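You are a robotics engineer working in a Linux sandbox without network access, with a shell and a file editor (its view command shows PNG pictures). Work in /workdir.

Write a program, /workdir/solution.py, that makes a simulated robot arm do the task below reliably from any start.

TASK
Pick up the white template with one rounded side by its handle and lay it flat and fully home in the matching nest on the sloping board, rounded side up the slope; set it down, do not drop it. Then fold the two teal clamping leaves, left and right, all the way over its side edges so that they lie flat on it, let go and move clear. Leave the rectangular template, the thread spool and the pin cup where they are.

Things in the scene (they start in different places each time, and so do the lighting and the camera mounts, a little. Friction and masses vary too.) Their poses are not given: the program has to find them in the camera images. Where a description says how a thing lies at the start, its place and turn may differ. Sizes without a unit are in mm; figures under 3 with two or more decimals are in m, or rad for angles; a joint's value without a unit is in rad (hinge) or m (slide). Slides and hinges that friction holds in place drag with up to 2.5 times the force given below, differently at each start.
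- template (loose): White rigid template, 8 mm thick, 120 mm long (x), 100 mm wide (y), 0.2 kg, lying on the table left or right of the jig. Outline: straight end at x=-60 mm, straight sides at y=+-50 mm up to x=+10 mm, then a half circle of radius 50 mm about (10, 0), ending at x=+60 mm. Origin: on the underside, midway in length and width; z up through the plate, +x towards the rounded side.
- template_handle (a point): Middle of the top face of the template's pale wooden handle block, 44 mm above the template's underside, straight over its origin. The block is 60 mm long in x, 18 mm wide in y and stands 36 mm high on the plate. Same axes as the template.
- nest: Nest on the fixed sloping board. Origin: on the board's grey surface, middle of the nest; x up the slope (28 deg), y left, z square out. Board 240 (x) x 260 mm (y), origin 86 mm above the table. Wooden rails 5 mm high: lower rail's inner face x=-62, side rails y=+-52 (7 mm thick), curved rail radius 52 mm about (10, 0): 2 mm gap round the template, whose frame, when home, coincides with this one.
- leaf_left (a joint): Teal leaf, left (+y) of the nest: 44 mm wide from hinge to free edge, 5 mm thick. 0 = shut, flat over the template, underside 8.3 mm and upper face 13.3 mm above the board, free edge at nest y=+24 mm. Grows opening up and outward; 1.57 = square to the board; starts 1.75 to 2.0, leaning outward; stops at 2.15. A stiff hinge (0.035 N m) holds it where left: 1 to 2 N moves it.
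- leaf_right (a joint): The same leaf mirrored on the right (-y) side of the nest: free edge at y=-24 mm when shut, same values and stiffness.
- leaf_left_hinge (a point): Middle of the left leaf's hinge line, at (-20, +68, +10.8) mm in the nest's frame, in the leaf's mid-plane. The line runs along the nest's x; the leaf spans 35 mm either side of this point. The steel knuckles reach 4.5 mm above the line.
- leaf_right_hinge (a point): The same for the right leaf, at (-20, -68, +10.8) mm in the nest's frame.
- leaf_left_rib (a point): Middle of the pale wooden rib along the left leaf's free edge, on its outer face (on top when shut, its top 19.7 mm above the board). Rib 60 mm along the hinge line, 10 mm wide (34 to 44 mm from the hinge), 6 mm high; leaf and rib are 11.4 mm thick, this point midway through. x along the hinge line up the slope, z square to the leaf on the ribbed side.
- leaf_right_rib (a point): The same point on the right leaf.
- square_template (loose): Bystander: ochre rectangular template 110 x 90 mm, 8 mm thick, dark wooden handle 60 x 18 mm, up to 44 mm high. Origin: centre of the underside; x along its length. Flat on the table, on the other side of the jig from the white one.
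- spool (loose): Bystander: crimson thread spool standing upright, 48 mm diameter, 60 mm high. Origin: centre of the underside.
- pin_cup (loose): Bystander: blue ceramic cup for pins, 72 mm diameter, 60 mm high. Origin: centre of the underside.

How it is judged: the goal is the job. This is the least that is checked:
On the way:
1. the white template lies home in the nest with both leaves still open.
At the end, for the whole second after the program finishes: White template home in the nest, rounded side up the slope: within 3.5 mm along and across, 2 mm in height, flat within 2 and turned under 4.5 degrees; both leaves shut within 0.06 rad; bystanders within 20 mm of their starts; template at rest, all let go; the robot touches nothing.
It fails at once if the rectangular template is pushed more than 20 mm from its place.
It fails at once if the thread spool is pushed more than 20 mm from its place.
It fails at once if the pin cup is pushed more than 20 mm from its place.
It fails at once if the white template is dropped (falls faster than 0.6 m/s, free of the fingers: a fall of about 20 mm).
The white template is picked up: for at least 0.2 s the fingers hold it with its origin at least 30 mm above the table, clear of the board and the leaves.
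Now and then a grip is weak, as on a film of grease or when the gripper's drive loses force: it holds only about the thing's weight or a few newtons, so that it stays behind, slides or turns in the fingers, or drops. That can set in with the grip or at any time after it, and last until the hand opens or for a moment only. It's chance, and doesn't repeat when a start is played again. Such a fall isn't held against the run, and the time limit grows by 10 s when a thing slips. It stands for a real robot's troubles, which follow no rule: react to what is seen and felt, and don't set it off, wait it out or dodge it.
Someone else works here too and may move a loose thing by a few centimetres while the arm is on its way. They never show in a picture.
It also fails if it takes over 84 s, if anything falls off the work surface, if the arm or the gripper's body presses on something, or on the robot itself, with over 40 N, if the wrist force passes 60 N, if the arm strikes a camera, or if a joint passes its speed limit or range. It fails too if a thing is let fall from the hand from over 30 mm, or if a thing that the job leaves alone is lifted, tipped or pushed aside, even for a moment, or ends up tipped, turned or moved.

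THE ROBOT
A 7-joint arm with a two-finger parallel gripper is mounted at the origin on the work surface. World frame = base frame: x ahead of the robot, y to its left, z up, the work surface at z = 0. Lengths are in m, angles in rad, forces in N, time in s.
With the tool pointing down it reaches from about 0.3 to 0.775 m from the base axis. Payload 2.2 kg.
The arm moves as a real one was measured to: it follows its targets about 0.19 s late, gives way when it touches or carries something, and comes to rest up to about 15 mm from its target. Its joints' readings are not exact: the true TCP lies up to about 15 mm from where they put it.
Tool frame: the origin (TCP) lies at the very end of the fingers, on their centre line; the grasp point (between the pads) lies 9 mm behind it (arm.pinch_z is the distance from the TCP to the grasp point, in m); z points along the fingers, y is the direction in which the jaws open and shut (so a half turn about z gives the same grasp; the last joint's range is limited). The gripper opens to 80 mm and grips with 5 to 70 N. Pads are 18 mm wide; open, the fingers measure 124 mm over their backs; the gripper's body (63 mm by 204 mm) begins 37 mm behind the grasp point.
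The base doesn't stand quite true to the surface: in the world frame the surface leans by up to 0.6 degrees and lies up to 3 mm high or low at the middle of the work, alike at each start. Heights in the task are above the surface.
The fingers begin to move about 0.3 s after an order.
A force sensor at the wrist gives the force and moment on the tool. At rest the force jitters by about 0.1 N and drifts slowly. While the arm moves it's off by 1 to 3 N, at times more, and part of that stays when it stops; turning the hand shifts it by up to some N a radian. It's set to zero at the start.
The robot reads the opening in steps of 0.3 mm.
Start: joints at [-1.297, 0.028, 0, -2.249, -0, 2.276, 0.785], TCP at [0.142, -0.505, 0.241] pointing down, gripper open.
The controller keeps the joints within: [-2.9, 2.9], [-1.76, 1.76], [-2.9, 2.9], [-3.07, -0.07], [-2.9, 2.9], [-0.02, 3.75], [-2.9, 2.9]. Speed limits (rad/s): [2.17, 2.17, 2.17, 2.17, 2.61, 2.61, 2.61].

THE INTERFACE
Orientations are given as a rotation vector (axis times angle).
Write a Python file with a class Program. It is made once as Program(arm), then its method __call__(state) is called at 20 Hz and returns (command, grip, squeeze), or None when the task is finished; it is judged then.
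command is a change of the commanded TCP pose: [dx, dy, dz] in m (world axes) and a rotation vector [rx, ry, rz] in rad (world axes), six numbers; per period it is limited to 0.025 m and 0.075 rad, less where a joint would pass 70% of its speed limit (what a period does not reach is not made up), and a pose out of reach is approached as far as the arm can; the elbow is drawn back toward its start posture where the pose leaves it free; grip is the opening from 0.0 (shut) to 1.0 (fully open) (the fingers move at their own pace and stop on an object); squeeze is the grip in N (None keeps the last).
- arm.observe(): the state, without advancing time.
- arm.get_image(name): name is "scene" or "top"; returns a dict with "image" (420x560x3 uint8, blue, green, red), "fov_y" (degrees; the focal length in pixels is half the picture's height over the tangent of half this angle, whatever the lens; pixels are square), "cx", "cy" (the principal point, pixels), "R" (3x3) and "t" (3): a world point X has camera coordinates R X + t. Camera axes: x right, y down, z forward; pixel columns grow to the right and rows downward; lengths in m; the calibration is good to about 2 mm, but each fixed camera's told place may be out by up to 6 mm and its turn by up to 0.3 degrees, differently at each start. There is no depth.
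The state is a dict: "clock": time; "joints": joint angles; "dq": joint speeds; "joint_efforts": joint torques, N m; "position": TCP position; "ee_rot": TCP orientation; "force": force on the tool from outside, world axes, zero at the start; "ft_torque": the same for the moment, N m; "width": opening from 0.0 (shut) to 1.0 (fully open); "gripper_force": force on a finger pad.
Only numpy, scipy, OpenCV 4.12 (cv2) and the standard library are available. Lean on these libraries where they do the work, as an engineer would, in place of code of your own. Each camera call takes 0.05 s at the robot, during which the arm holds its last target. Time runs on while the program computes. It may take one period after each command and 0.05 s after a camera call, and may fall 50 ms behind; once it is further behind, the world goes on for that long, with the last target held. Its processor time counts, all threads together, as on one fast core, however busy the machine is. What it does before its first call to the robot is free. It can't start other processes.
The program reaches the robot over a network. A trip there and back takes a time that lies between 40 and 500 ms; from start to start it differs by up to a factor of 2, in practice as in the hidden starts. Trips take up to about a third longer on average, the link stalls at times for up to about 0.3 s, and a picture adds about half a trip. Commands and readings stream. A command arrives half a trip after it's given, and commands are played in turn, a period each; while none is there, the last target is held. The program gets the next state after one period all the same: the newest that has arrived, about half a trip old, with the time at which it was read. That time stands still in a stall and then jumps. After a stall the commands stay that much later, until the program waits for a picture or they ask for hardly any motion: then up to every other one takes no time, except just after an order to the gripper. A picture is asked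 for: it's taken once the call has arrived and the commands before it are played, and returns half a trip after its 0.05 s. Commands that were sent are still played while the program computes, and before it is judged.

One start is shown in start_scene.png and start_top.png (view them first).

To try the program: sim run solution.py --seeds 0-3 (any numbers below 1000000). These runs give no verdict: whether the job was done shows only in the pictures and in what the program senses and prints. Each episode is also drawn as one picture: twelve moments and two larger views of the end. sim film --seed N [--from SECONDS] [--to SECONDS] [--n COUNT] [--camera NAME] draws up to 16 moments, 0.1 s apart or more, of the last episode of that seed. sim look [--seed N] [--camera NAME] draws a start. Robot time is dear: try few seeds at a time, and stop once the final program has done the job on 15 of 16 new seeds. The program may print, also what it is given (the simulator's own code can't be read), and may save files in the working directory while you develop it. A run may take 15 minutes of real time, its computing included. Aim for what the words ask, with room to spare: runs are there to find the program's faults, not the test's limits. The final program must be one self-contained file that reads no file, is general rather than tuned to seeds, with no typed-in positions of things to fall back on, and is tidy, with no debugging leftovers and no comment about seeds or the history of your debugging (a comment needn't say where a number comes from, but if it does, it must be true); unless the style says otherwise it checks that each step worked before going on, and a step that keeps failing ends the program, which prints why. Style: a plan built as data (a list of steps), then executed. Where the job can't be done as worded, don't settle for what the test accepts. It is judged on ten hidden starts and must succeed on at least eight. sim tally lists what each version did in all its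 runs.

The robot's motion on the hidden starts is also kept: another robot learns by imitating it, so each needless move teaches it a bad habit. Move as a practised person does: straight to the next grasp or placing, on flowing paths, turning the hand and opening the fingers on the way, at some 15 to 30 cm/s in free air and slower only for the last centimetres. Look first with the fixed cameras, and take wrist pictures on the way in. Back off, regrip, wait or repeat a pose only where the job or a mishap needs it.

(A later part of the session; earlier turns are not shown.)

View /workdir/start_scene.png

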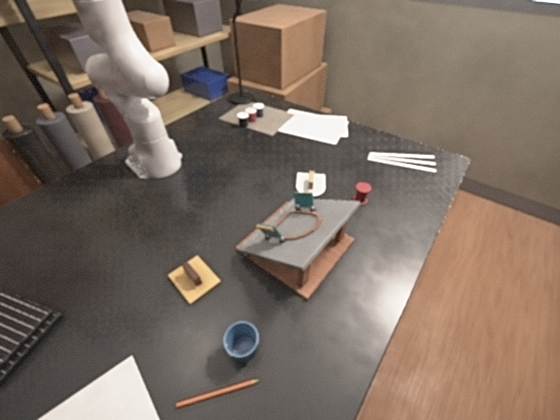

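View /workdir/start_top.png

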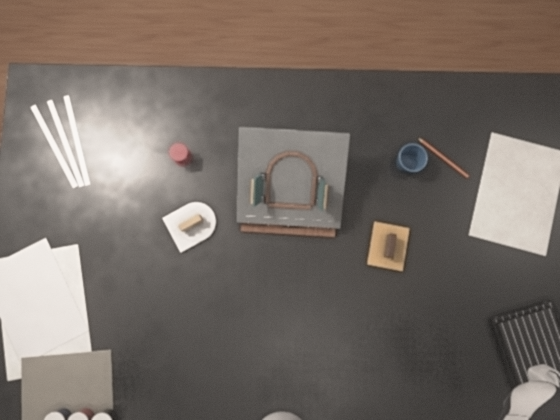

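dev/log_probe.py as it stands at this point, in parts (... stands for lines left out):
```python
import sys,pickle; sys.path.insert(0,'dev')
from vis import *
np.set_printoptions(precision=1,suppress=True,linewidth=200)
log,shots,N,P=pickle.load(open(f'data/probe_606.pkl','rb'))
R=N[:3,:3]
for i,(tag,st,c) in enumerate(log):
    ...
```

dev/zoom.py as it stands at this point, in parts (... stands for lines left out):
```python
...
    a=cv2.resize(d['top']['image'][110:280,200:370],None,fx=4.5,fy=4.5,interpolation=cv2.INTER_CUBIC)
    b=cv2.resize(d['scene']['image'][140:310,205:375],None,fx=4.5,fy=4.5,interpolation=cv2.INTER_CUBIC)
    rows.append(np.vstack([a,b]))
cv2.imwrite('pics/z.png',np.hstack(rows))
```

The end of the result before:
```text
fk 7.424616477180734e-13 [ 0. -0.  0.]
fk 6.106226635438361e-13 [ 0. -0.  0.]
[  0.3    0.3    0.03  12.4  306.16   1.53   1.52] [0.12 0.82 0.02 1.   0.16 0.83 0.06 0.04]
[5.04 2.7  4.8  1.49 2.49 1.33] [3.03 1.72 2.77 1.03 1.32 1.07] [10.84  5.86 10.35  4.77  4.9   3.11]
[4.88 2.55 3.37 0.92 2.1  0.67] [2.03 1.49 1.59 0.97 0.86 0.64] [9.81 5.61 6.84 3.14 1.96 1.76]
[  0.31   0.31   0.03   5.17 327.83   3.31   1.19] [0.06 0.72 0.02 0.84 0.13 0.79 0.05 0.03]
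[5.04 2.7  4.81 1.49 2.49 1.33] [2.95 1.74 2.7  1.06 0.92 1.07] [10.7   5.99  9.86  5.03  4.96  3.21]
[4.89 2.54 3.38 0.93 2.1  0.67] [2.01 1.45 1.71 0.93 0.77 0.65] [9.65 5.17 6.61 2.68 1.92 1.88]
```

```bash
cd /workdir; cat > solution.py <<'E'
"""Lay the white template in its nest and fold both clamping leaves over it.

The jig and the template are found by fitting their known outlines to the two fixed cameras.
The cameras are registered on the jig, so the template is measured against the nest itself
and the errors of the camera mounts and of the joint readings drop out of the placing.
The job is the list PLAN at the end of the file, which Program executes.
"""
from collections import Counter, deque, namedtuple
from itertools import product

import cv2
import numpy as np
from numpy.linalg import inv, norm
from scipy.ndimage import convolve1d
from scipy.spatial.transform import Rotation, Slerp

cv2.setNumThreads(1)

MM = 1e-3
DEG = np.pi / 180
PERIOD = 0.05
CAMERAS = ("top", "scene")
LEFT, RIGHT = 1, -1

SLOPE = 28 * DEG
NEST_HEIGHT = 86 * MM
HANDLE_WIDTH = 18 * MM
FULL_OPENING = 80 * MM
SQUEEZE = 45.0

FAST, BRISK, GENTLE, CREEP = 0.27, 0.16, 0.08, 0.022    # m/s
TURN_RATE = 0.8                                         # rad/s


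# ---------------------------------------------------------------- geometry

def rot(v):
    return cv2.Rodrigues(np.asarray(v, float))[0]


def rotvec(R):
    return Rotation.from_matrix(R).as_rotvec()


def pose(p=(0, 0, 0), R=None):
    T = np.eye(4)
    T[:3, 3] = p
    if R is not None:
        T[:3, :3] = R
    return T


def shift(x=0, y=0, z=0):
    """A translation given in mm."""
    return pose(np.array([x, y, z]) * MM)


def apply(T, X):
    return np.asarray(X) @ T[:3, :3].T + T[:3, 3]


def nudged(T, d):
    """T moved by d = (translation, rotation vector), given in T's own axes."""
    return T @ pose(d[:3], rot(d[3:]))


def twist(A, B):
    """The d for which nudged(A, d) is B."""
    D = inv(A) @ B
    return np.r_[D[:3, 3], rotvec(D[:3, :3])]


def at_height(T, z):
    return pose((T[0, 3], T[1, 3], z), T[:3, :3])


def box(lo, hi, T=np.eye(4)):
    """A box between two corners given in mm in the frame T, as (centre pose, half sizes)."""
    lo, hi = np.minimum(lo, hi) * MM, np.maximum(lo, hi) * MM
    return T @ pose((lo + hi) / 2), (hi - lo) / 2


def clearance(X, boxes):
    """Least signed distance to the boxes of each set of points X[..., :, 3]."""
    least = np.inf
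    for T, half in boxes:
        d = abs((X - T[:3, 3]) @ T[:3, :3]) - half
        least = np.minimum(least, (norm(np.maximum(d, 0), axis=-1) + np.minimum(d.max(-1), 0)).min(-1))
    return least


def hidden(X, eye, boxes):
    """Which of the points X the boxes hide from the eye."""
    out = np.zeros(len(X), bool)
    for T, half in boxes:
        start, ray = (X - T[:3, 3]) @ T[:3, :3], (eye - X) @ T[:3, :3] + 1e-12
        a, b = (-half - start) / ray, (half - start) / ray
        out |= np.maximum(a, b).min(1) > np.maximum(np.minimum(a, b).max(1), 0)
    return out


def apply_all(Ts, P):
    return P @ Ts[:, :3, :3].transpose(0, 2, 1) + Ts[:, None, :3, 3]


def grid(xs, ys, zs):
    return np.array(list(product(xs, ys, zs))) * MM


# ---------------------------------------------------------------- shapes

def line(a, b, step):
    """Points (m) and tangents along a line given in mm."""
    a, b = np.array(a, float), np.array(b, float)
    n = max(1, round(norm(b - a) / step))
    return (a + (np.arange(n)[:, None] + .5) / n * (b - a)) * MM, np.tile((b - a) / norm(b - a), (n, 1))


def join(parts):
    return tuple(np.vstack(x) for x in zip(*parts))


def polygon(corners, step):
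    return join([line(a, b, step) for a, b in zip(corners, np.roll(corners, -1, 0))])


def d_shape(grow, z, step=4):
    """The template's outline, anticlockwise, grown by so many mm."""
    r, back = 50 + grow, -60 - grow
    a = np.linspace(-np.pi / 2, np.pi / 2, int(np.pi * r / step))
    arc = np.c_[10 + r * np.cos(a), r * np.sin(a), z + 0 * a] * MM, np.c_[-np.sin(a), np.cos(a), 0 * a]
    return join([line((back + 4, -r, z), (8, -r, z), step), arc, line((8, r, z), (back + 4, r, z), step),
                 line((back, r - 4, z), (back, 4 - r, z), step)])


def outward(tangents):
    return np.cross(tangents, (0, 0, 1))


def silhouette(corners, eye):
    """Outline of a convex body (corners in mm), anticlockwise as seen from the eye."""
    rays = corners - eye / MM
    ahead = rays.mean(0) / norm(rays.mean(0))
    across = np.cross(ahead, np.eye(3)[abs(ahead).argmin()])
    flat = 1e3 * np.c_[rays @ across, rays @ np.cross(ahead, across)] / (rays @ ahead)[:, None]
    return polygon(corners[cv2.convexHull(flat.astype(np.float32), clockwise=True, returnPoints=False)[:, 0]], 5)


PLATE = d_shape(0, 8)
HANDLE = grid((-29, 29), (-8, 8), (9, 43)) / MM
RAIL = d_shape(5.5, 3)
BOARD = polygon([(-120, -130, 0), (120, -130, 0), (120, 130, 0), (-120, 130, 0)], 8)
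HAND = np.vstack([grid((-31, 0, 31), np.linspace(-102, 102, 13), (-46,)), grid((-31, 31), (-102, 102), (-80,))])
FINGERTIPS = grid((0,), (-50, 0, 50), (0,))
TOOL_DOWN = rot((np.pi, 0, 0))


def nest_pose(x, y, yaw):
    return pose((x, y, NEST_HEIGHT), rot((0, 0, yaw)) @ rot((0, -SLOPE, 0)))


def leaf_pose(nest, side, angle):
    return nest @ pose(np.array([-20, side * 68, 10.8]) * MM, rot((-side * angle, 0, 0)))


def leaf_box(nest, side, angle, pad=0):
    return box((-35 - pad, side * (4 + pad), -2.5 - pad), (35 + pad, -side * (44 + pad), 9 + pad),
               leaf_pose(nest, side, angle))


def arm_boxes(tool, joints):
    """Rough hull of the hand, wrist and forearm, for telling what they hide."""
    wrist = tool @ shift(z=-219) @ pose(R=rot((0, 0, np.pi / 4 - joints[6])))
    forearm = wrist @ shift(x=-88) @ pose(R=rot((0, joints[5], 0)))
    return [box((-28, -108, -135), (28, 108, -42), tool), box((-50, -50, -95), (50, 50, 120), wrist),
            box((-150, -70, -60), (0, 135, 60), wrist), box((-75, -75, -480), (140, 135, 60), forearm)]


# ---------------------------------------------------------------- vision

class View:
    """One picture with its camera pose and its brightness and colour maps."""

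    def __init__(self, shot, correction):
        self.f = shot["image"].shape[0] / 2 / np.tan(shot["fov_y"] * DEG / 2)
        self.centre = np.array([shot["cx"], shot["cy"]])
        self.told = inv(pose(shot["t"], shot["R"]))
        self.pose = nudged(self.told, correction)
        b, g, r = cv2.split(cv2.GaussianBlur(shot["image"].astype(np.float32), (5, 5), .6))
        grey = (b + g + r) / 3
        gain = 255 / (grey + 60)
        self.maps = {"grey": grey, "warm": gain * (r - b), "teal": gain * (g - r)}

    @property
    def eye(self):
        return self.pose[:3, 3]

    def project(self, X):
        p = (X - self.eye) @ self.pose[:3, :3]
        return self.centre + self.f * p[..., :2] / p[..., 2:]

    def on_plane(self, uv, plane):
        """Where the ray through a pixel meets the xy plane of a frame."""
        ray = self.pose[:3, :3] @ np.r_[(uv - self.centre) / self.f, 1]
        return self.eye + ray * ((plane[:3, 3] - self.eye) @ plane[:3, 2]) / (ray @ plane[:3, 2])

    def pixels(self, channel, uv):
        return cv2.remap(self.maps[channel], uv.astype(np.float32), None, cv2.INTER_LINEAR,
                         borderMode=cv2.BORDER_REPLICATE)

    def sample(self, channel, X):
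        return self.pixels(channel, self.project(X))


# Model points with their tangents, the map they show in, whether as a "step" (higher on the left)
# or as a "ridge", and how many pixels each may be out.
Feature = namedtuple("Feature", "points tangents channel kind noise")
Fit = namedtuple("Fit", "pose matched share")
CAMERA_SD = np.r_[[3.5 * MM] * 3, [.18 * DEG] * 3]
LEAST_CONTRAST = 4.5


def match(view, feature, T, reach):
    """Search across the projected feature; returns points, normals, offsets (pixels) and weights."""
    X = apply(T, feature.points)
    uv = view.project(X)
    along = view.project(X + MM * feature.tangents @ T[:3, :3].T) - uv
    along /= norm(along, axis=1, keepdims=True) + 1e-12
    normal = np.c_[-along[:, 1], along[:, 0]]
    s = np.arange(-reach - 3.5, reach + 3.6, .5)
    probe = uv[:, None] + s[:, None] * normal[:, None]
    profile = sum(view.pixels(feature.channel, probe + k * along[:, None]) for k in (-.7, .7)) / 2
    if feature.kind == "ridge":
        response = profile[:, 6:-6] - (profile[:, :-12] + profile[:, 12:]) / 2
    else:
        response = profile[:, 5:-7] - profile[:, 7:-5]
    s = s[7:-7]
    a, b, c = response[:, :-2], response[:, 1:-1], response[:, 2:]
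    score = np.where((b >= a) & (b > c), b, 0) * np.exp(-.5 * (s / reach) ** 2)
    best = np.arange(len(X)), score.argmax(1)
    a, b, c, found = a[best], b[best], c[best], score[best] > LEAST_CONTRAST
    offset = s[best[1]] + .25 * (a - c) / np.minimum(a - 2 * b + c, -1e-6)
    return X, normal, found * offset, found * np.minimum(b / (3 * LEAST_CONTRAST), 1) / feature.noise ** 2


def sensitivity(view, X, normal, T):
    """Pixels by which the points move along their normals per unit twist of the frame T."""
    p = (X - view.eye) @ view.pose[:3, :3]
    g = np.c_[normal, -(normal * p[:, :2]).sum(1) / p[:, 2]] * view.f / p[:, 2:]
    g = g @ view.pose[:3, :3].T @ T[:3, :3]
    return np.c_[g, np.cross((X - T[:3, 3]) @ T[:3, :3], g)]


def fit(views, model, guess, sd_mm, sd_deg, reaches, register=False):
    """Robust fit of a body's pose to the pictures; with register, of the cameras' poses as well."""
    n = 6 + 6 * len(views) * register
    prior = np.r_[np.multiply(sd_mm, MM), np.multiply(sd_deg, DEG), np.tile(CAMERA_SD, len(views))][:n] ** -2.
    T = guess
    for reach in reaches:
        J, offsets, weights = [np.zeros((0, n))], [[]], [[]]
        for k, view in enumerate(views):
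            for feature in model(view, T):
                if len(feature.points):
                    X, normal, offset, weight = match(view, feature, T, reach)
                    J.append(np.zeros((len(X), n)))
                    J[-1][:, :6] = sensitivity(view, X, normal, T)
                    if register:
                        J[-1][:, 6 + 6 * k:12 + 6 * k] = -sensitivity(view, X, normal, view.pose)
                    offsets.append(offset)
                    weights.append(weight)
        J, offsets, weights = np.vstack(J), np.concatenate(offsets), np.concatenate(weights)
        pull = np.concatenate([twist(T, guess)] + [twist(v.pose, v.told) for v in views])[:n]
        d = np.zeros(n)
        for scale in np.geomspace(1.5 * reach, max(.9, reach / 3), 5):
            w = weights / (1 + ((offsets - J @ d) / scale) ** 2) ** 2
            d = np.linalg.solve(J.T @ (J * w[:, None]) + np.diag(prior), J.T @ (w * offsets) + prior * pull)
        T = nudged(T, d[:6])
        for k, view in enumerate(views if register else ()):
            view.pose = nudged(view.pose, d[6 + 6 * k:12 + 6 * k])
    matched = int(((weights > 0) & (abs(offsets - J @ d) < 1)).sum())
    return Fit(T, matched, matched / max(len(offsets), 1))


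def jig_model(view, T):
    """The curved and the lower rail, and those edges of the board that stand out by themselves."""
    eye = apply(inv(T), view.eye)
    leaves = [leaf_box(np.eye(4), side, 1.87, 6) for side in (LEFT, RIGHT)]
    P, t = RAIL
    keep = ~hidden(P, eye, leaves) & ((P[:, 0] > 22 * MM) | (abs(P[:, 1]) < 45 * MM))
    yield Feature(P[keep], t[keep], "warm", "ridge", .7)
    P, t = BOARD
    sight = (eye - P) / norm(eye - P, axis=1, keepdims=True)
    keep = ~hidden(P, eye, leaves) & ((sight * outward(t))[:, 0] < .12) & ((P[:, 0] > -119 * MM) | (sight[:, 2] > .8))
    yield Feature(P[keep], t[keep], "grey", "step", .7)


def template_model(blockers):
    """The plate's upper edge, less sure where its side wall shows, and the handle's outline."""
    def model(view, T):
        eye = apply(inv(T), view.eye)
        P, t = PLATE
        seen = ~hidden(apply(T, P), view.eye, blockers + [box((-33, -12, 8), (33, 12, 47), T)])
        wall = ((eye - P) * outward(t)).sum(1) > .15 * eye[2]
        yield Feature(P[seen & ~wall], t[seen & ~wall], "grey", "step", .4)
        yield Feature(P[seen & wall], t[seen & wall], "grey", "step", 1.)
        P, t = silhouette(HANDLE, eye)
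        seen = ~hidden(apply(T, P), view.eye, blockers)
        yield Feature(P[seen], t[seen], "warm", "step", 1.2)
    return model


def template_score(views, Ts, blockers=()):
    """How well each of the poses Ts shows a bright, untinted plate with a wooden handle (1 at best)."""
    rim, out = PLATE[0][::3], outward(PLATE[1][::3])
    spine = line((-28, 0, 36), (28, 0, 36), 7)[0]
    total, count = 0, 0
    for view in views:
        mid = Ts[len(Ts) // 2]
        seen = ~hidden(apply(mid, rim), view.eye, blockers)
        spine_seen = ~hidden(apply(mid, spine), view.eye, blockers)
        inside, outside = apply_all(Ts, rim - 7 * MM * out), apply_all(Ts, rim + 9 * MM * out)
        step = np.clip(view.sample("grey", inside) - view.sample("grey", outside), -30, 30) / 30
        tint = view.sample("warm", inside)
        wood = np.clip(view.sample("warm", apply_all(Ts, spine)) - np.median(tint, 1, keepdims=True), 0, 30) / 30
        total += (step - np.clip(tint - 30, 0, 30) / 20) @ seen + 3 * wood @ spine_seen
        count += seen.sum() + 3 * spine_seen.sum()
    return total / max(count, 20)


def blobs(mask, least, most):
    n, _, stats, centres = cv2.connectedComponentsWithStats(mask.astype(np.uint8))
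    return [centres[k] for k in range(1, n) if least <= stats[k, cv2.CC_STAT_AREA] <= most]


def in_reach(p):
    return .28 < np.hypot(p[0], p[1]) < .85 and p[0] > .2


def find_jig(views):
    """Find the ring of rails in a plan view, then fit the jig and register both cameras on it."""
    cell, half = 3 * MM, 27
    area = np.mgrid[.25:.9:cell, -.55:.55:cell, NEST_HEIGHT:NEST_HEIGHT + 1][..., 0].transpose(1, 2, 0)
    warm = views[0].sample("warm", area)
    warm = np.clip(warm - np.median(warm), 0, 30)
    found = []
    for yaw in np.arange(-45, 46, 5) * DEG:
        ring = np.zeros((2 * half + 1,) * 2, np.float32)
        outline = (RAIL[0] @ rot((0, 0, yaw)).T)[:, 1::-1] / cell + half
        cv2.polylines(ring, [outline.round().astype(np.int32)], True, 1., 2)
        scores = cv2.matchTemplate(warm, cv2.GaussianBlur(ring, (0, 0), 1), cv2.TM_CCOEFF_NORMED)
        _, score, _, (j, i) = cv2.minMaxLoc(scores)
        found.append((score, *area[i + half, j + half, :2], yaw))
    T = fit(views[:1], jig_model, nest_pose(*max(found)[1:]), (50, 50, 20), (.3, .3, 10), (6, 4, 3)).pose
    x, y, _ = views[0].on_plane(views[0].project(T[:3, 3]), pose((0, 0, NEST_HEIGHT)))
    T = nest_pose(x, y, np.arctan2(-T[0, 1], T[1, 1]))
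    return fit(views, jig_model, T, (6, 10, 3), (.4, .4, 6), (6, 4, 2, 2), register=True)


def find_bystanders(top):
    """Boxes round the crimson spool and the blue cup."""
    found = []
    for mask, radius in ((top.maps["teal"] < -75, 24), (top.maps["warm"] < -18, 36)):
        for uv in blobs(cv2.morphologyEx(mask.astype(np.uint8), cv2.MORPH_OPEN, np.ones((7, 7))), 120, 1300):
            p = top.on_plane(uv, shift(z=40))
            if in_reach(p):
                found.append(box((-radius, -radius, 0), (radius, radius, 60), pose((p[0], p[1], 0))))
    return found


def find_template(views, nest, blockers):
    """Try every wooden spot as the handle of a template lying on the table or on the board."""
    top = views[0]
    turns = np.array([pose(R=rot((0, 0, a))) for a in np.arange(0, 360, 6) * DEG])
    guesses = []
    for uv in blobs(cv2.morphologyEx(top.maps["warm"], cv2.MORPH_TOPHAT, np.ones((19, 19))) > 20, 50, 500):
        for ground in (np.eye(4), nest @ shift(z=4)):
            p = top.on_plane(uv, ground @ shift(z=32)) - 32 * MM * ground[:3, 2]
            if in_reach(p) and (ground[2, 3] == 0 or abs(apply(inv(nest), p)).max() < .15):
                Ts = pose(p, ground[:3, :3]) @ turns
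                scores = template_score([top], Ts)
                guesses.append((scores.max(), Ts[scores.argmax()]))
    fits = []
    for score, T in sorted(guesses, key=lambda g: -g[0])[:3]:
        if score > .55:
            fits.append(settle_template(views, T, blockers))
    return max(fits, key=lambda f: f.share, default=Fit(None, 0, 0))


def settle_template(views, guess, blockers):
    """Fit a loose template: flat on the table if that explains the pictures, else in any attitude."""
    model = template_model(blockers)
    flat = Fit(None, 0, 0)
    if guess[2, 3] < 10 * MM and guess[2, 2] > np.cos(3 * DEG):
        flat = fit(views, model, guess, (20, 20, .7), (.2, .2, 10), (5, 3, 2))
        if flat.share > .75:
            return flat
    free = fit(views, model, guess, (20, 20, 20), (12, 12, 12), (8, 6, 4, 3, 2))
    return free if free.share > flat.share + .1 else flat


def track_template(views, last, blockers):
    """Find a loose template again within some centimetres of where it lay."""
    near = settle_template(views, last, blockers)
    if near.share > .75:
        return near
    steps = np.arange(-63, 64, 7)
    places = np.array([shift(x, y) for x in steps for y in steps])
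    turns = np.array([pose(R=rot((0, 0, a))) for a in np.arange(-30, 31, 10) * DEG])
    Ts = last @ (places[:, None] @ turns).reshape(-1, 4, 4)
    far = settle_template(views, Ts[template_score(views, Ts, blockers).argmax()], blockers)
    return max(near, far, key=lambda f: f.share)


def find_held(views, expected, blockers):
    """Fit the template in the fingers, where it may have slid or swung about the pads."""
    model = template_model(blockers)
    firm = fit(views, model, expected, (10, 10, 10), (.6, .7, .7), (6, 4, 2, 2))
    if firm.share > .8:
        return firm
    swings = np.array([shift(z=34) @ pose(R=rot((0, a, 0))) @ shift(z=-34) for a in np.arange(-10, 36, 5) * DEG])
    slides = np.array([shift(x, y, z) for x in range(-18, 13, 6) for y in (-5, 0, 5) for z in range(-18, 7, 6)])
    Ts = expected @ (slides[:, None] @ swings).reshape(-1, 4, 4)
    loose = fit(views, model, Ts[template_score(views, Ts, blockers).argmax()], (10, 10, 10), (1, 8, 1), (5, 4, 2, 2))
    return loose if loose.share > firm.share + .08 else firm


def leaf_angle(views, nest, side, blockers):
    """The angle at which a teal face and a wooden rib show best."""
    angles = np.arange(-.1, 2.2, .025)
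    Ts = np.array([leaf_pose(nest, side, a) for a in angles])
    along = np.arange(-24, 25, 8)
    face, rib = grid(along, (-side * 14, -side * 24), (0,)), grid(along, (-side * 39,), (6.5,))
    score = np.zeros(len(angles))
    for view in views:
        for P, channel in ((face, "teal"), (rib, "warm")):
            X = apply_all(Ts, P)
            seen = ~hidden(X.reshape(-1, 3), view.eye, blockers).reshape(X.shape[:2])
            level = view.sample(channel, X) - np.median(view.maps[channel][::8, ::8])
            score += (np.clip(level, 0, 60) * seen).mean(1) * (2 if channel == "teal" else 1)
    return angles[score.argmax()]


# ---------------------------------------------------------------- motion

def timed_path(start, legs, rounding):
    """Poses, one per period, through legs = [(pose, speed), ...], rounded off over so many seconds."""
    Ts = np.array([start] + [T for T, _ in legs])
    turns = Rotation.from_matrix(Ts[:, :3, :3])
    spans = np.maximum(norm(np.diff(Ts[:, :3, 3], axis=0), axis=1) / [speed for _, speed in legs],
                       (turns[1:] * turns[:-1].inv()).magnitude() / TURN_RATE)
    knots = np.r_[0, np.cumsum(spans + 1e-4)]
    half = round(rounding / PERIOD / 2)
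    t = np.clip(np.arange(1 - half, knots[-1] / PERIOD + half + 1) * PERIOD, 0, knots[-1])
    samples = np.c_[np.transpose([np.interp(t, knots, c) for c in Ts[:, :3, 3].T]),
                    Slerp(knots, turns)(t).as_matrix().reshape(-1, 9)]
    window = np.hanning(2 * half + 3)[1:-1]
    samples = convolve1d(samples, window / window.sum(), axis=0, mode="nearest")
    Rs = Rotation.from_matrix(samples[:, 3:].reshape(-1, 3, 3)).as_matrix()
    return [pose(p, R) for p, R in zip(samples[:, :3], Rs)]


class Servo:
    """Turns wanted poses into commands and trims away the offset that friction and load leave."""
    GAIN = 2.0              # 1/s
    LAG = (5, 9)            # periods between a command and the reading that shows it
    TRIM_LIMIT = np.r_[[20 * MM] * 3, [3 * DEG] * 3]

    def __init__(self, start):
        self.wanted = self.sent = start
        self.trim = np.zeros(6)
        self.error = np.zeros(6)
        self.past = deque([start] * self.LAG[1], maxlen=self.LAG[1])
        self.free = np.eye(6)

    def caught_up(self, periods):
        """The arm has had so many periods without a new command."""
        self.past.extend([self.wanted] * periods)

    def rest_at(self, T):
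        self.wanted = T
        self.past.extend([T] * self.LAG[1])

    def command(self, measured):
        # The lag is not known exactly, so the reading is compared with the nearest of the poses then wanted.
        due = np.array(self.past)[:self.LAG[1] - self.LAG[0] + 1]
        a, ab = due[0, :3, 3], due[-1, :3, 3] - due[0, :3, 3]
        k = (len(due) - 1) * np.clip(((measured[:3, 3] - a) @ ab + .5e-8) / (ab @ ab + 1e-8), 0, 1)
        i = min(int(k), len(due) - 2)
        near = due[i] + (k - i) * (due[i + 1] - due[i])
        self.error = np.r_[near[:3, 3] - measured[:3, 3], rotvec(near[:3, :3] @ measured[:3, :3].T)]
        self.trim = np.clip(self.trim + self.GAIN * PERIOD * self.free @ self.error, -self.TRIM_LIMIT, self.TRIM_LIMIT)
        self.past.append(self.wanted)
        move = self.wanted[:3, 3] + self.trim[:3] - self.sent[:3, 3]
        turn = rotvec(rot(self.trim[3:]) @ self.wanted[:3, :3] @ self.sent[:3, :3].T)
        share = 1 / max(1, norm(move) / .022, norm(turn) / .065)
        self.sent = pose(self.sent[:3, 3] + share * move, rot(share * turn) @ self.sent[:3, :3])
        return share * np.r_[move, turn]


def tool_pose(state):
    return pose(state["position"], rot(state["ee_rot"]))


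# ---------------------------------------------------------------- the job

class Mishap(Exception):
    """A step did not work; the plan goes on at the step named resume, or ends if there is none."""

    def __init__(self, why, resume=None):
        super().__init__(why)
        self.resume = resume


class Job:
    """What is known of the scene, and the steps. A step is a generator that yields once per period."""
    HOVER = 55              # mm back from the grasp
    OVER_NEST = 24          # mm above the nest, for measuring the template in the hand
    OVER_LEAVES = 80        # mm above the board

    def __init__(self, arm):
        self.arm = arm
        self.state = arm.observe()
        self.start = self.tool
        self.servo = Servo(self.start)
        self.opening = FULL_OPENING
        self.corrections = [np.zeros(6)] * len(CAMERAS)
        self.nest = self.template = self.grasp = self.hold = None
        self.bystanders = []
        self.leaves = {LEFT: 1.87, RIGHT: 1.87}
        self.facing = TOOL_DOWN
        self.tip_offset = np.zeros(3)
        self.misses = 0

    # ---- senses

    @property
    def tool(self):
        return tool_pose(self.state)

    @property
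    def width(self):
        return self.state["width"] * FULL_OPENING

    def look(self):
        """Both pictures, each with the tool's pose at the time."""
        before, views = self.state["clock"], []
        for name, correction in zip(CAMERAS, self.corrections):
            views.append(View(self.arm.get_image(name), correction))
            self.state = self.arm.observe()
            views[-1].tool = self.tool
        self.servo.caught_up(int((self.state["clock"] - before) / PERIOD))
        return views

    def jig_boxes(self, pad=0):
        return ([box((-120, -130, -14), (120, 130, -1), self.nest)]
                + [leaf_box(self.nest, side, angle, pad) for side, angle in self.leaves.items()])

    def blockers(self):
        fingers = self.width / MM / 2 + 22
        return (self.jig_boxes(5) + self.bystanders + arm_boxes(self.tool, self.state["joints"])
                + [box((-13, side * (fingers - 24), -46), (13, side * fingers, 5), self.tool) for side in (1, -1)])

    def measure_held(self):
        """Update the tool's pose in the template's frame; returns the template's offset from home."""
        views = self.look()
        for view in views:
            view.pose = self.tool @ inv(view.tool) @ view.pose
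        found = find_held(views, self.tool @ inv(self.hold), self.blockers())
        if found.share < .5:
            raise Mishap("the template cannot be made out in the fingers", "put back")
        self.template = found.pose
        self.hold = inv(found.pose) @ self.tool
        return twist(self.nest, found.pose)

    def check_grip(self):
        if self.width < HANDLE_WIDTH - 5 * MM:
            raise Mishap("the template slipped out of the fingers", "recover")

    @staticmethod
    def is_home(offset):
        return (abs(offset[:2]).max() < 3.5 * MM and offset[2] < 2.5 * MM
                and norm(offset[3:5]) < 2.5 * DEG and abs(offset[5]) < 4.5 * DEG)

    # ---- moves

    def wait(self, seconds, until=lambda: False):
        for _ in range(round(seconds / PERIOD)):
            if until():
                return True
            yield
        return False

    def glide(self, legs, rounding=.5, until=lambda: False, limit=18.):
        """Follow a path; returns True if until() cut it short. A force past the limit is a collision."""
        calm = self.state["force"]
        for T in timed_path(self.servo.wanted, legs, rounding):
            if until():
                return True
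            if norm(self.state["force"] - calm) > limit and norm(self.state["force"]) > limit:
                self.servo.rest_at(self.tool)
                raise Mishap("the hand ran into something", "recover")
            self.servo.wanted = T
            yield
        return False

    def trim_only(self, *axes):
        """Keep the servo from fighting a contact: it trims along the given world directions only."""
        self.servo.free = np.zeros((6, 6))
        for axis in axes:
            self.servo.free[:3, :3] += np.outer(axis, axis)

    def trim_all(self):
        self.servo.free = np.eye(6)

    def route(self, a, b, body, margin=30 * MM):
        """Legs from a to b, raised where the body (points in the tool's frame) would come near anything."""
        obstacles = self.jig_boxes() + self.bystanders
        for rise in np.arange(0, .16, .015):
            ends = at_height(a, a[2, 3] + rise), at_height(b, max(b[2, 3], min(a[2, 3], b[2, 3]) + rise))
            mid = nudged(ends[0], twist(*ends) / 2)
            mid[:2, 3] *= max(1, .38 / norm(mid[:2, 3]))
            legs = [(ends[0], BRISK), (mid, FAST), (ends[1], FAST)]
            path = np.array(timed_path(ends[0], legs, 0)[::2])
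            if clearance(apply_all(path, body), obstacles).min() > margin:
                break
        return legs

    def choose_grasp(self):
        """The tool's pose in the template's frame: square over the handle unless something is in the way.

        A hand that is turned or set off to one side draws the template into line as it closes.
        """
        T = self.template
        heading = np.arctan2(T[1, 0], T[0, 0]) - np.arctan2(T[1, 3], T[0, 3])
        ahead = abs((heading - 20 * DEG + np.pi) % (2 * np.pi) - np.pi) < 130 * DEG
        self.facing = TOOL_DOWN if ahead else TOOL_DOWN @ rot((0, 0, np.pi))
        obstacles = self.jig_boxes() + self.bystanders
        plain = pose((0, 0, 25 * MM), self.facing)
        if T[2, 3] > 15 * MM or clearance(apply(T @ plain, HAND), obstacles) > 20 * MM:
            return plain
        options = np.array(list(product((-12, 0, 12), (-12, 0, 12), (25, 29), range(-30, 31, 10))), float)
        grasps = np.array([pose(o[:3] * MM, rot((0, 0, o[3] * DEG)) @ self.facing) for o in options])
        room = clearance(apply_all(T @ grasps, HAND), obstacles) / MM
        cost = abs(options - (0, 0, 25, 0)) @ (.25, .25, .6, .15) + np.maximum(20 - room, 0)
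        return grasps[cost.argmin()]

    def over_nest(self, x=0, y=0, z=0):
        """The tool's pose that puts the held template so many mm from home."""
        return self.nest @ shift(x, y, z) @ self.hold

    def tip_at(self, x, y, z):
        """The tool's pose that puts the fingertips at a point of the nest's frame, in mm."""
        return self.nest @ pose(np.array([x, y, z]) * MM - self.tip_offset, self.facing)

    # ---- steps

    def survey(self):
        views = self.look()
        jig = find_jig(views)
        if jig.share < .6:
            raise Mishap("the jig cannot be made out", "survey")
        self.nest = jig.pose
        self.corrections = [twist(view.told, view.pose) for view in views]
        self.bystanders = find_bystanders(views[0])
        found = find_template(views, self.nest, self.blockers())
        if found.share < .5:
            raise Mishap("the white template cannot be made out", "survey")
        self.template = found.pose
        yield

    def reach(self):
        self.grasp = self.choose_grasp()
        self.opening = FULL_OPENING if self.template[2, 3] < 15 * MM else 50 * MM
        hover = self.template @ self.grasp @ shift(z=-self.HOVER)
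        legs = []
        if norm(hover[:2, 3] - self.servo.wanted[:2, 3]) > 50 * MM:
            legs = self.route(self.servo.wanted, hover @ shift(z=-35), np.vstack([HAND, FINGERTIPS]))
        yield from self.glide(legs + [(hover, BRISK)], .7)
        found = track_template(self.look(), self.template, self.blockers())
        if found.share < .55 or found.matched < 15:
            raise Mishap("the template is not where it lay", "recover")
        self.template = found.pose

    def pick(self):
        self.grasp = self.choose_grasp()
        grasp = self.template @ self.grasp
        calm = self.state["force"]

        def blocked():
            return (calm - self.state["force"]) @ grasp[:3, 2] > 6

        legs = [(grasp @ shift(z=10 - self.HOVER), BRISK), (grasp @ shift(z=-15), GENTLE), (grasp, GENTLE / 2)]
        if (yield from self.glide(legs, .4, blocked)) or (yield from self.wait(.15, blocked)):
            self.servo.rest_at(self.tool)
            raise Mishap("the fingers came down on something", "recover")
        self.opening = 0
        yield from self.wait(.5)
        self.trim_only()
        yield from self.wait(2, lambda: self.state["gripper_force"] > 2 and self.width < HANDLE_WIDTH + 3 * MM
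                             or self.width < HANDLE_WIDTH / 2)
        yield
        if abs(self.width - HANDLE_WIDTH) > 3 * MM:
            raise Mishap("the fingers did not close on the handle", "recover")
        x, _, z = apply(inv(self.template @ pose(R=self.grasp[:3, :3] @ self.facing.T)), self.tool[:3, 3])
        self.hold = pose((x, 0, z), self.facing)
        self.template = self.tool @ inv(self.hold)

    def carry(self):
        self.trim_all()
        body = np.vstack([HAND, apply(inv(self.hold), d_shape(0, 0, 15)[0])])
        here, place = self.servo.wanted, self.template
        if abs(twist(self.nest, place)[:2]).max() < 20 * MM:
            legs = []
        else:
            legs = self.route(here @ shift(z=-45), self.over_nest(z=self.OVER_LEAVES), body, 18 * MM)
            legs += [(self.over_nest(z=self.OVER_LEAVES), BRISK), (self.over_nest(z=self.OVER_LEAVES - 25), BRISK)]

        def weakened():
            self.check_grip()
            return (self.state["gripper_force"] < SQUEEZE / 3
                    and norm(self.servo.wanted[:2, 3] - here[:2, 3]) < 30 * MM)

        if (yield from self.glide(legs + [(self.over_nest(z=self.OVER_NEST), GENTLE)], .6, weakened)):
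            yield from self.set_down(here)
            raise Mishap("the grip lost its force", "recover")
        self.check_grip()

    def set_down(self, T):
        """Lower the held template to where the tool is at T, or until it touches, and let go."""
        calm, up = self.state["force"], -T[:3, 2]
        yield from self.glide([(T @ shift(z=-12), GENTLE), (T @ shift(z=3), CREEP)], .4,
                              lambda: (self.state["force"] - calm) @ up > 5)
        yield from self.let_go()

    def let_go(self):
        self.trim_only()
        self.servo.rest_at(self.tool)
        self.opening = 42 * MM
        if not (yield from self.wait(2, lambda: self.width > HANDLE_WIDTH + 8 * MM)):
            raise Mishap("the fingers do not open")

    def seat(self):
        """Measure the template against the nest, lower it until it bears, and see that it is home."""
        self.measure_held()
        self.check_grip()
        x, y = [(.5, 0), (.5, 0), (0, 1.5), (0, -1.5), (2, 0)][self.misses % 5]
        along, across, up = self.nest[:3, :3].T
        calm = self.state["force"]

        def bears():
            self.check_grip()
            return (self.state["force"] - calm) @ up > 3

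        height = twist(self.nest, self.template)[2] / MM
        self.trim_all()
        for T in timed_path(self.servo.wanted, [(self.over_nest(x, y, max(.7 * height, 10)), 1.5 * CREEP),
                                                (self.over_nest(x, y, -12), CREEP)], .3):
            height = twist(self.over_nest(), T)[2] * (up @ T[:3, 2])
            if 7 * MM < height < 10 * MM:
                yield from self.wait(.5, lambda: max(abs(self.servo.error[:3] @ along) / 1.5,
                                                     abs(self.servo.error[:3] @ across)) < .9 * MM)
            if height < 0:
                self.trim_only(along, across)
            if bears():
                break
            self.servo.wanted = T
            yield
        self.trim_only()
        offset = self.measure_held()
        if not self.is_home(offset):
            self.misses += 1
            self.servo.rest_at(self.tool)
            self.trim_all()
            yield from self.glide([(pose(14 * MM * up) @ self.tool, GENTLE / 2)], .3)
            raise Mishap("the template did not drop into the nest (%.1f, %.1f, %.1f mm off)" % tuple(offset[:3] / MM), "seat")
        self.tip_offset = np.array([0, -self.hold[1, 3], 0])

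    def release(self):
        yield from self.let_go()
        found = fit(self.look(), template_model(self.blockers()), self.nest, (5, 5, 5), (1.5, 1.5, 2), (4, 3, 2))
        if found.share < .5 or not self.is_home(twist(self.nest, found.pose)):
            raise Mishap("the template did not stay home", "recover")
        self.template = found.pose

    def fold(self, side):
        """With the fingers shut, go over the leaf, come down behind it and push it round its hinge."""
        radius, tip, x = 27, 7, -20
        up = self.nest[:3, 2]
        self.trim_all()
        here = apply(inv(self.nest), self.servo.wanted[:3, 3]) / MM
        legs = [(self.tip_at(here[0], here[1], self.OVER_LEAVES), BRISK),
                (self.tip_at(x, side * 105, self.OVER_LEAVES), FAST),
                (self.tip_at(x, side * 122, 62), BRISK),
                (self.tip_at(x, side * 120, 36), BRISK)]
        legs += [(self.tip_at(x, side * (68 + tip - radius * np.cos(a)), 11 + radius * np.sin(a)), GENTLE)
                 for a in np.arange(90, 14, -15) * DEG]
        legs += [(self.tip_at(x, side * (68 + tip - radius), -14), 1.3 * CREEP)]
        heights, calm = deque(maxlen=4), None

        def pressed():
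            nonlocal calm
            _, y, z = (apply(inv(self.nest), self.tool[:3, 3]) + self.tip_offset) / MM
            heights.append(z)
            if z > 35:
                self.opening = 0
            if side * y > 105:
                calm = self.state["force"]
            if calm is None or side * y > 62:
                return False
            self.trim_only(self.nest[:3, 0], self.nest[:3, 1])
            push = (self.state["force"] - calm) @ up
            return push > 11 or (push > 5 and heights[0] - z < 1)

        if not ((yield from self.glide(legs, .4, pressed, 30)) or (yield from self.wait(.5, pressed))):
            raise Mishap("the leaf was not felt to close", "withdraw")
        yield from self.wait(.1)
        self.servo.rest_at(self.tool)
        self.leaves[side] = 0

    def withdraw(self):
        self.trim_all()
        here = apply(inv(self.nest), self.servo.wanted[:3, 3]) / MM
        yield from self.glide([(self.tip_at(here[0], here[1], 60), BRISK), (self.tip_at(-25, here[1], 125), FAST)])
        views, arm = self.look(), arm_boxes(self.tool, self.state["joints"])
        for side in self.leaves:
            self.leaves[side] = leaf_angle(views, self.nest, side, arm)
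        for side, name in ((LEFT, "left"), (RIGHT, "right")):
            if self.leaves[side] > .2:
                raise Mishap(f"the {name} leaf stands at {self.leaves[side]:.2f} rad", f"fold {name}")
        found = fit(views, template_model(self.blockers()), self.nest, (5, 5, 5), (1, 1, 2), (3, 2))
        if not self.is_home(twist(self.nest, found.pose)):
            raise Mishap("the template is not home under the leaves")

    def put_back(self):
        yield from self.set_down(self.over_nest(x=4))
        self.template = self.nest

    def recover(self):
        """Let go, rise, and find the template again, drawing back further as long as the arm hides it."""
        if abs(self.width - HANDLE_WIDTH) < 3 * MM and self.opening == 0 and self.tool[2, 3] > 45 * MM:
            raise Mishap("stopped with the template in the hand")
        self.trim_all()
        self.opening = max(self.opening, 50 * MM)
        here = self.servo.wanted
        yield from self.glide([(here @ shift(z=-max(0, self.HOVER + 25 - apply(inv(self.template), here[:3, 3])[2] / MM)), BRISK)])
        found = track_template(self.look(), self.template, self.blockers())
        azimuth = rot((0, 0, np.arctan2(here[1, 3], here[0, 3])))
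        for lookout in (pose(azimuth @ (.36, 0, .26), azimuth @ self.facing), self.start):
            if found.share > .7 and found.matched > 30:
                break
            yield from self.glide(self.route(self.servo.wanted, lookout, np.vstack([HAND, FINGERTIPS])))
            found = find_template(self.look(), self.nest, self.blockers())
        if found.share < .5:
            raise Mishap("the template cannot be found lying handle up")
        self.template = found.pose


# Each step names the step that follows it if it works.
Step = namedtuple("Step", "name action then tries")
PLAN = [
    Step("survey", Job.survey, "reach", 3),
    Step("reach", Job.reach, "pick", 4),
    Step("pick", Job.pick, "carry", 4),
    Step("carry", Job.carry, "seat", 4),
    Step("seat", Job.seat, "release", 6),
    Step("release", Job.release, "fold left", 3),
    Step("fold left", lambda job: job.fold(LEFT), "fold right", 3),
    Step("fold right", lambda job: job.fold(RIGHT), "withdraw", 3),
    Step("withdraw", Job.withdraw, None, 4),
    Step("put back", Job.put_back, "recover", 2),
    Step("recover", Job.recover, "reach", 3),
]


class Program:
    def __init__(self, arm):
        self.job = Job(arm)
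        self.running = self.execute()

    def execute(self):
        steps, failures = {step.name: step for step in PLAN}, Counter()
        step = PLAN[0]
        while step:
            try:
                yield from step.action(self.job)
                step = steps.get(step.then)
            except Mishap as mishap:
                failures[step.name] += 1
                print(f"{self.job.state['clock']:.1f} s, {step.name}: {mishap}")
                if mishap.resume is None or failures[step.name] >= step.tries:
                    print(f"Giving up at '{step.name}': {mishap}")
                    return
                step = steps[mishap.resume]
        print("Done: the template is home and both leaves are shut.")

    def __call__(self, state):
        job = self.job
        job.state = state
        try:
            next(self.running)
        except StopIteration:
            return None
        return job.servo.command(job.tool), job.opening / FULL_OPENING, SQUEEZE
E
cat > dev/rec_tail.py <<'E'

import pickle as _pk, inspect as _in
_P=Program; _fit=fit; _FITS=[]
def fit(views,*a,**k):
    r=_fit(views,*a,**k); _FITS.append((_in.currentframe().f_back.f_code.co_name,r)); return r
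class _Arm:
    def __init__(s,arm,p): s.a=arm; s.p=p
    def observe(s): return s.a.observe()
    def get_image(s,n):
        d=s.a.get_image(n); j=s.p.job
        s.p.shots.append(dict(name=n,shot=d,state=s.a.observe(),step=s.p.step(),hold=j.hold,template=j.template,leaves=dict(j.leaves))); return d
class Program(_P):
    def __init__(s,arm):
        s.shots=[]; s.log=[]; s.last=None; super().__init__(_Arm(arm,s))
    def step(s):
        f=s.running.gi_frame
        return f.f_locals['step'].name if f is not None and f.f_locals.get('step') else 'end'
    def inject(s,r): return r
    def __call__(s,st):
        try: r=super().__call__(st)
        except Exception:
            s.dump(); raise
        j=s.job; n=s.step()
        for who,f in _FITS:
            if who!='find_jig' or f.matched>0 and f is _FITS[1][1]:
                d=twist(j.nest,f.pose) if j.nest is not None else np.zeros(6)
                w=np.r_[d[:3]*1e3,d[3:]*57.3] if norm(d[:2])<.1 else np.r_[f.pose[:3,3]*1e3,rotvec(f.pose[:3,:3])*57.3]
                print('   %.1f %s/%s %s n=%d %.2f'%(st['clock'],s.last,who,np.array2string(w,precision=1,suppress_small=True),f.matched,f.share))
        _FITS.clear(); s.last=n
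        s.log.append((n,st,j.servo.wanted,j.servo.sent,j.servo.error,j.opening))
        if r is None: s.dump(); return None
        return s.inject(r)
    def dump(s):
        j=s.job; k='%04d'%(int(abs(s.shots[0]['shot']['t'][0])*1e9)%10000)
        print('id',k,'leaves',{a:round(float(b),2) for a,b in j.leaves.items()},'grasp',None if j.grasp is None else (j.grasp[:3,3]*1e3).round(),'hold',None if j.hold is None else (j.hold[:3,3]*1e3).round(1))
        _pk.dump(dict(log=s.log,shots=s.shots,nest=j.nest,corr=j.corrections,by=j.bystanders),open('/workdir/data/r%s.pkl'%k,'wb'))
E
cat > dev/go.sh <<'E'
#!/bin/bash
cd /workdir; cat solution.py dev/rec_tail.py $2 > dev/rec.py; sim run dev/rec.py --seeds $1
E
chmod +x dev/go.sh
cat > dev/off.py <<'E'
import sys,pickle,time; sys.path.insert(0,'.')
from solution import *
import solution as S
np.set_printoptions(precision=1,suppress=True,linewidth=200)
def draw_boxes(im,v,boxes,col=(0,255,255)):
    for T,h in boxes:
        c=apply(T,np.array(list(product((-1,1),repeat=3)))*h)
        cv2.polylines(im,[cv2.convexHull(v.project(c).astype(np.int32))],True,col,1)
if __name__=='__main__':
  for i in range(12):
    d=pickle.load(open(f'data/s{i}.pkl','rb'))
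    class A:
        def observe(s): return dict(clock=0,position=np.array([.142,-.505,.241]),ee_rot=np.array([2.503,-1.897,0]),joints=np.array([-1.297,.028,0,-2.249,0,2.276,.785]),width=1.,force=np.zeros(3))
        def get_image(s,n): return d[n]
    j=Job(A()); t=time.process_time(); list(j.survey()); t1=time.process_time(); g=j.choose_grasp()
    print(i,'%.2f %.2f'%(t1-t,time.process_time()-t1),j.template[:3,3]*1e3,[b[0][:2,3]*1e3 for b in j.bystanders],g[:3,3]*1e3,rotvec(g[:3,:3]@TOOL_DOWN)*57.3,'%.0f'%(1e3*clearance(apply(j.template@g,HAND),j.jig_boxes()+j.bystanders)),[round(float(leaf_angle(j.look(),j.nest,s,[])),2) for s in(1,-1)])
  log,shots,N,P=pickle.load(open(f'data/probe_663.pkl','rb')); ims=[]
  for d in (shots[2],shots[6],pickle.load(open(f'data/probe_606.pkl','rb'))[1][2]):
    r=[]
    for k in CAMERAS:
        im=d[k]['image'].copy(); draw_boxes(im,View(d[k],np.zeros(6)),arm_boxes(tool_pose(d['state']),d['state']['joints'])); r.append(im)
    ims.append(np.vstack(r))
  cv2.imwrite('pics/z.png',np.hstack(ims))
E
python3 dev/off.py
```

View /workdir/pics/z.png

```text
0 0.13 0.00 [489.5 392.6   0.9] [array([696.4, 328. ]), array([ 688.4, -309.7])] [ 0.  0. 25.] [-0.  0.  0.] 96 [1.95, 1.77]
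1 0.10 0.01 [523.5 295.6   1.2] [array([697.5, 304.4]), array([ 667.2, -286.2])] [-12.   0.  25.] [ -0.   0. -30.] 19 [1.92, 1.97]
2 0.10 0.00 [529.4 316.3   3.6] [array([701.1, 268.1]), array([ 733.8, -254.8])] [ 0.  0. 25.] [-0.  0.  0.] 92 [1.87, 1.9]
3 0.10 0.00 [527.  285.2   3.5] [array([658. , 298.4]), array([ 641.4, -263.6])] [ 0.  0. 25.] [-0.  0.  0.] 45 [1.9, 1.77]
4 0.11 0.00 [525.  310.6   4. ] [array([685.6, 294.7]), array([ 712. , -260.2])] [ 0.  0. 25.] [-0.  0.  0.] 89 [2.0, 1.95]
5 0.10 0.00 [ 497.8 -348.5    1.3] [array([683.9, 274. ]), array([ 652.3, -297.2])] [ 0.  0. 25.] [-0.  0.  0.] 33 [1.82, 1.9]
6 0.10 0.00 [ 546.2 -351.2    4.5] [array([684.4, 291. ]), array([ 650.4, -271.2])] [ 0.  0. 25.] [-0.  0.  0.] 22 [1.95, 1.92]
7 0.14 0.00 [515.4 359.4   2.3] [array([698.3, 251.9]), array([ 676.4, -275. ])] [ 0.  0. 25.] [-0.  0.  0.] 75 [2.15, 1.82]
8 0.12 0.00 [ 494.5 -329.8    3.9] [array([690.1, 321.5]), array([ 645.1, -292.8])] [ 0.  0. 25.] [-0.  0.  0.] 55 [2.0, 2.0]
9 0.10 0.00 [ 541.  -279.4    0.8] [array([666.7, 287.3]), array([ 674.4, -243.3])] [ 0.  0. 25.] [-0.  0.  0.] 29 [2.05, 1.85]
Traceback (most recent call last):
  File "/workdir/dev/off.py", line 15, in <module>
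    j=Job(A()); t=time.process_time(); list(j.survey()); t1=time.process_time(); g=j.choose_grasp()
                                       ~~~~^^^^^^^^^^^^
  File "/workdir/solution.py", line 661, in survey
    raise Mishap("the jig cannot be made out", "survey")
solution.Mishap: the jig cannot be made out
```

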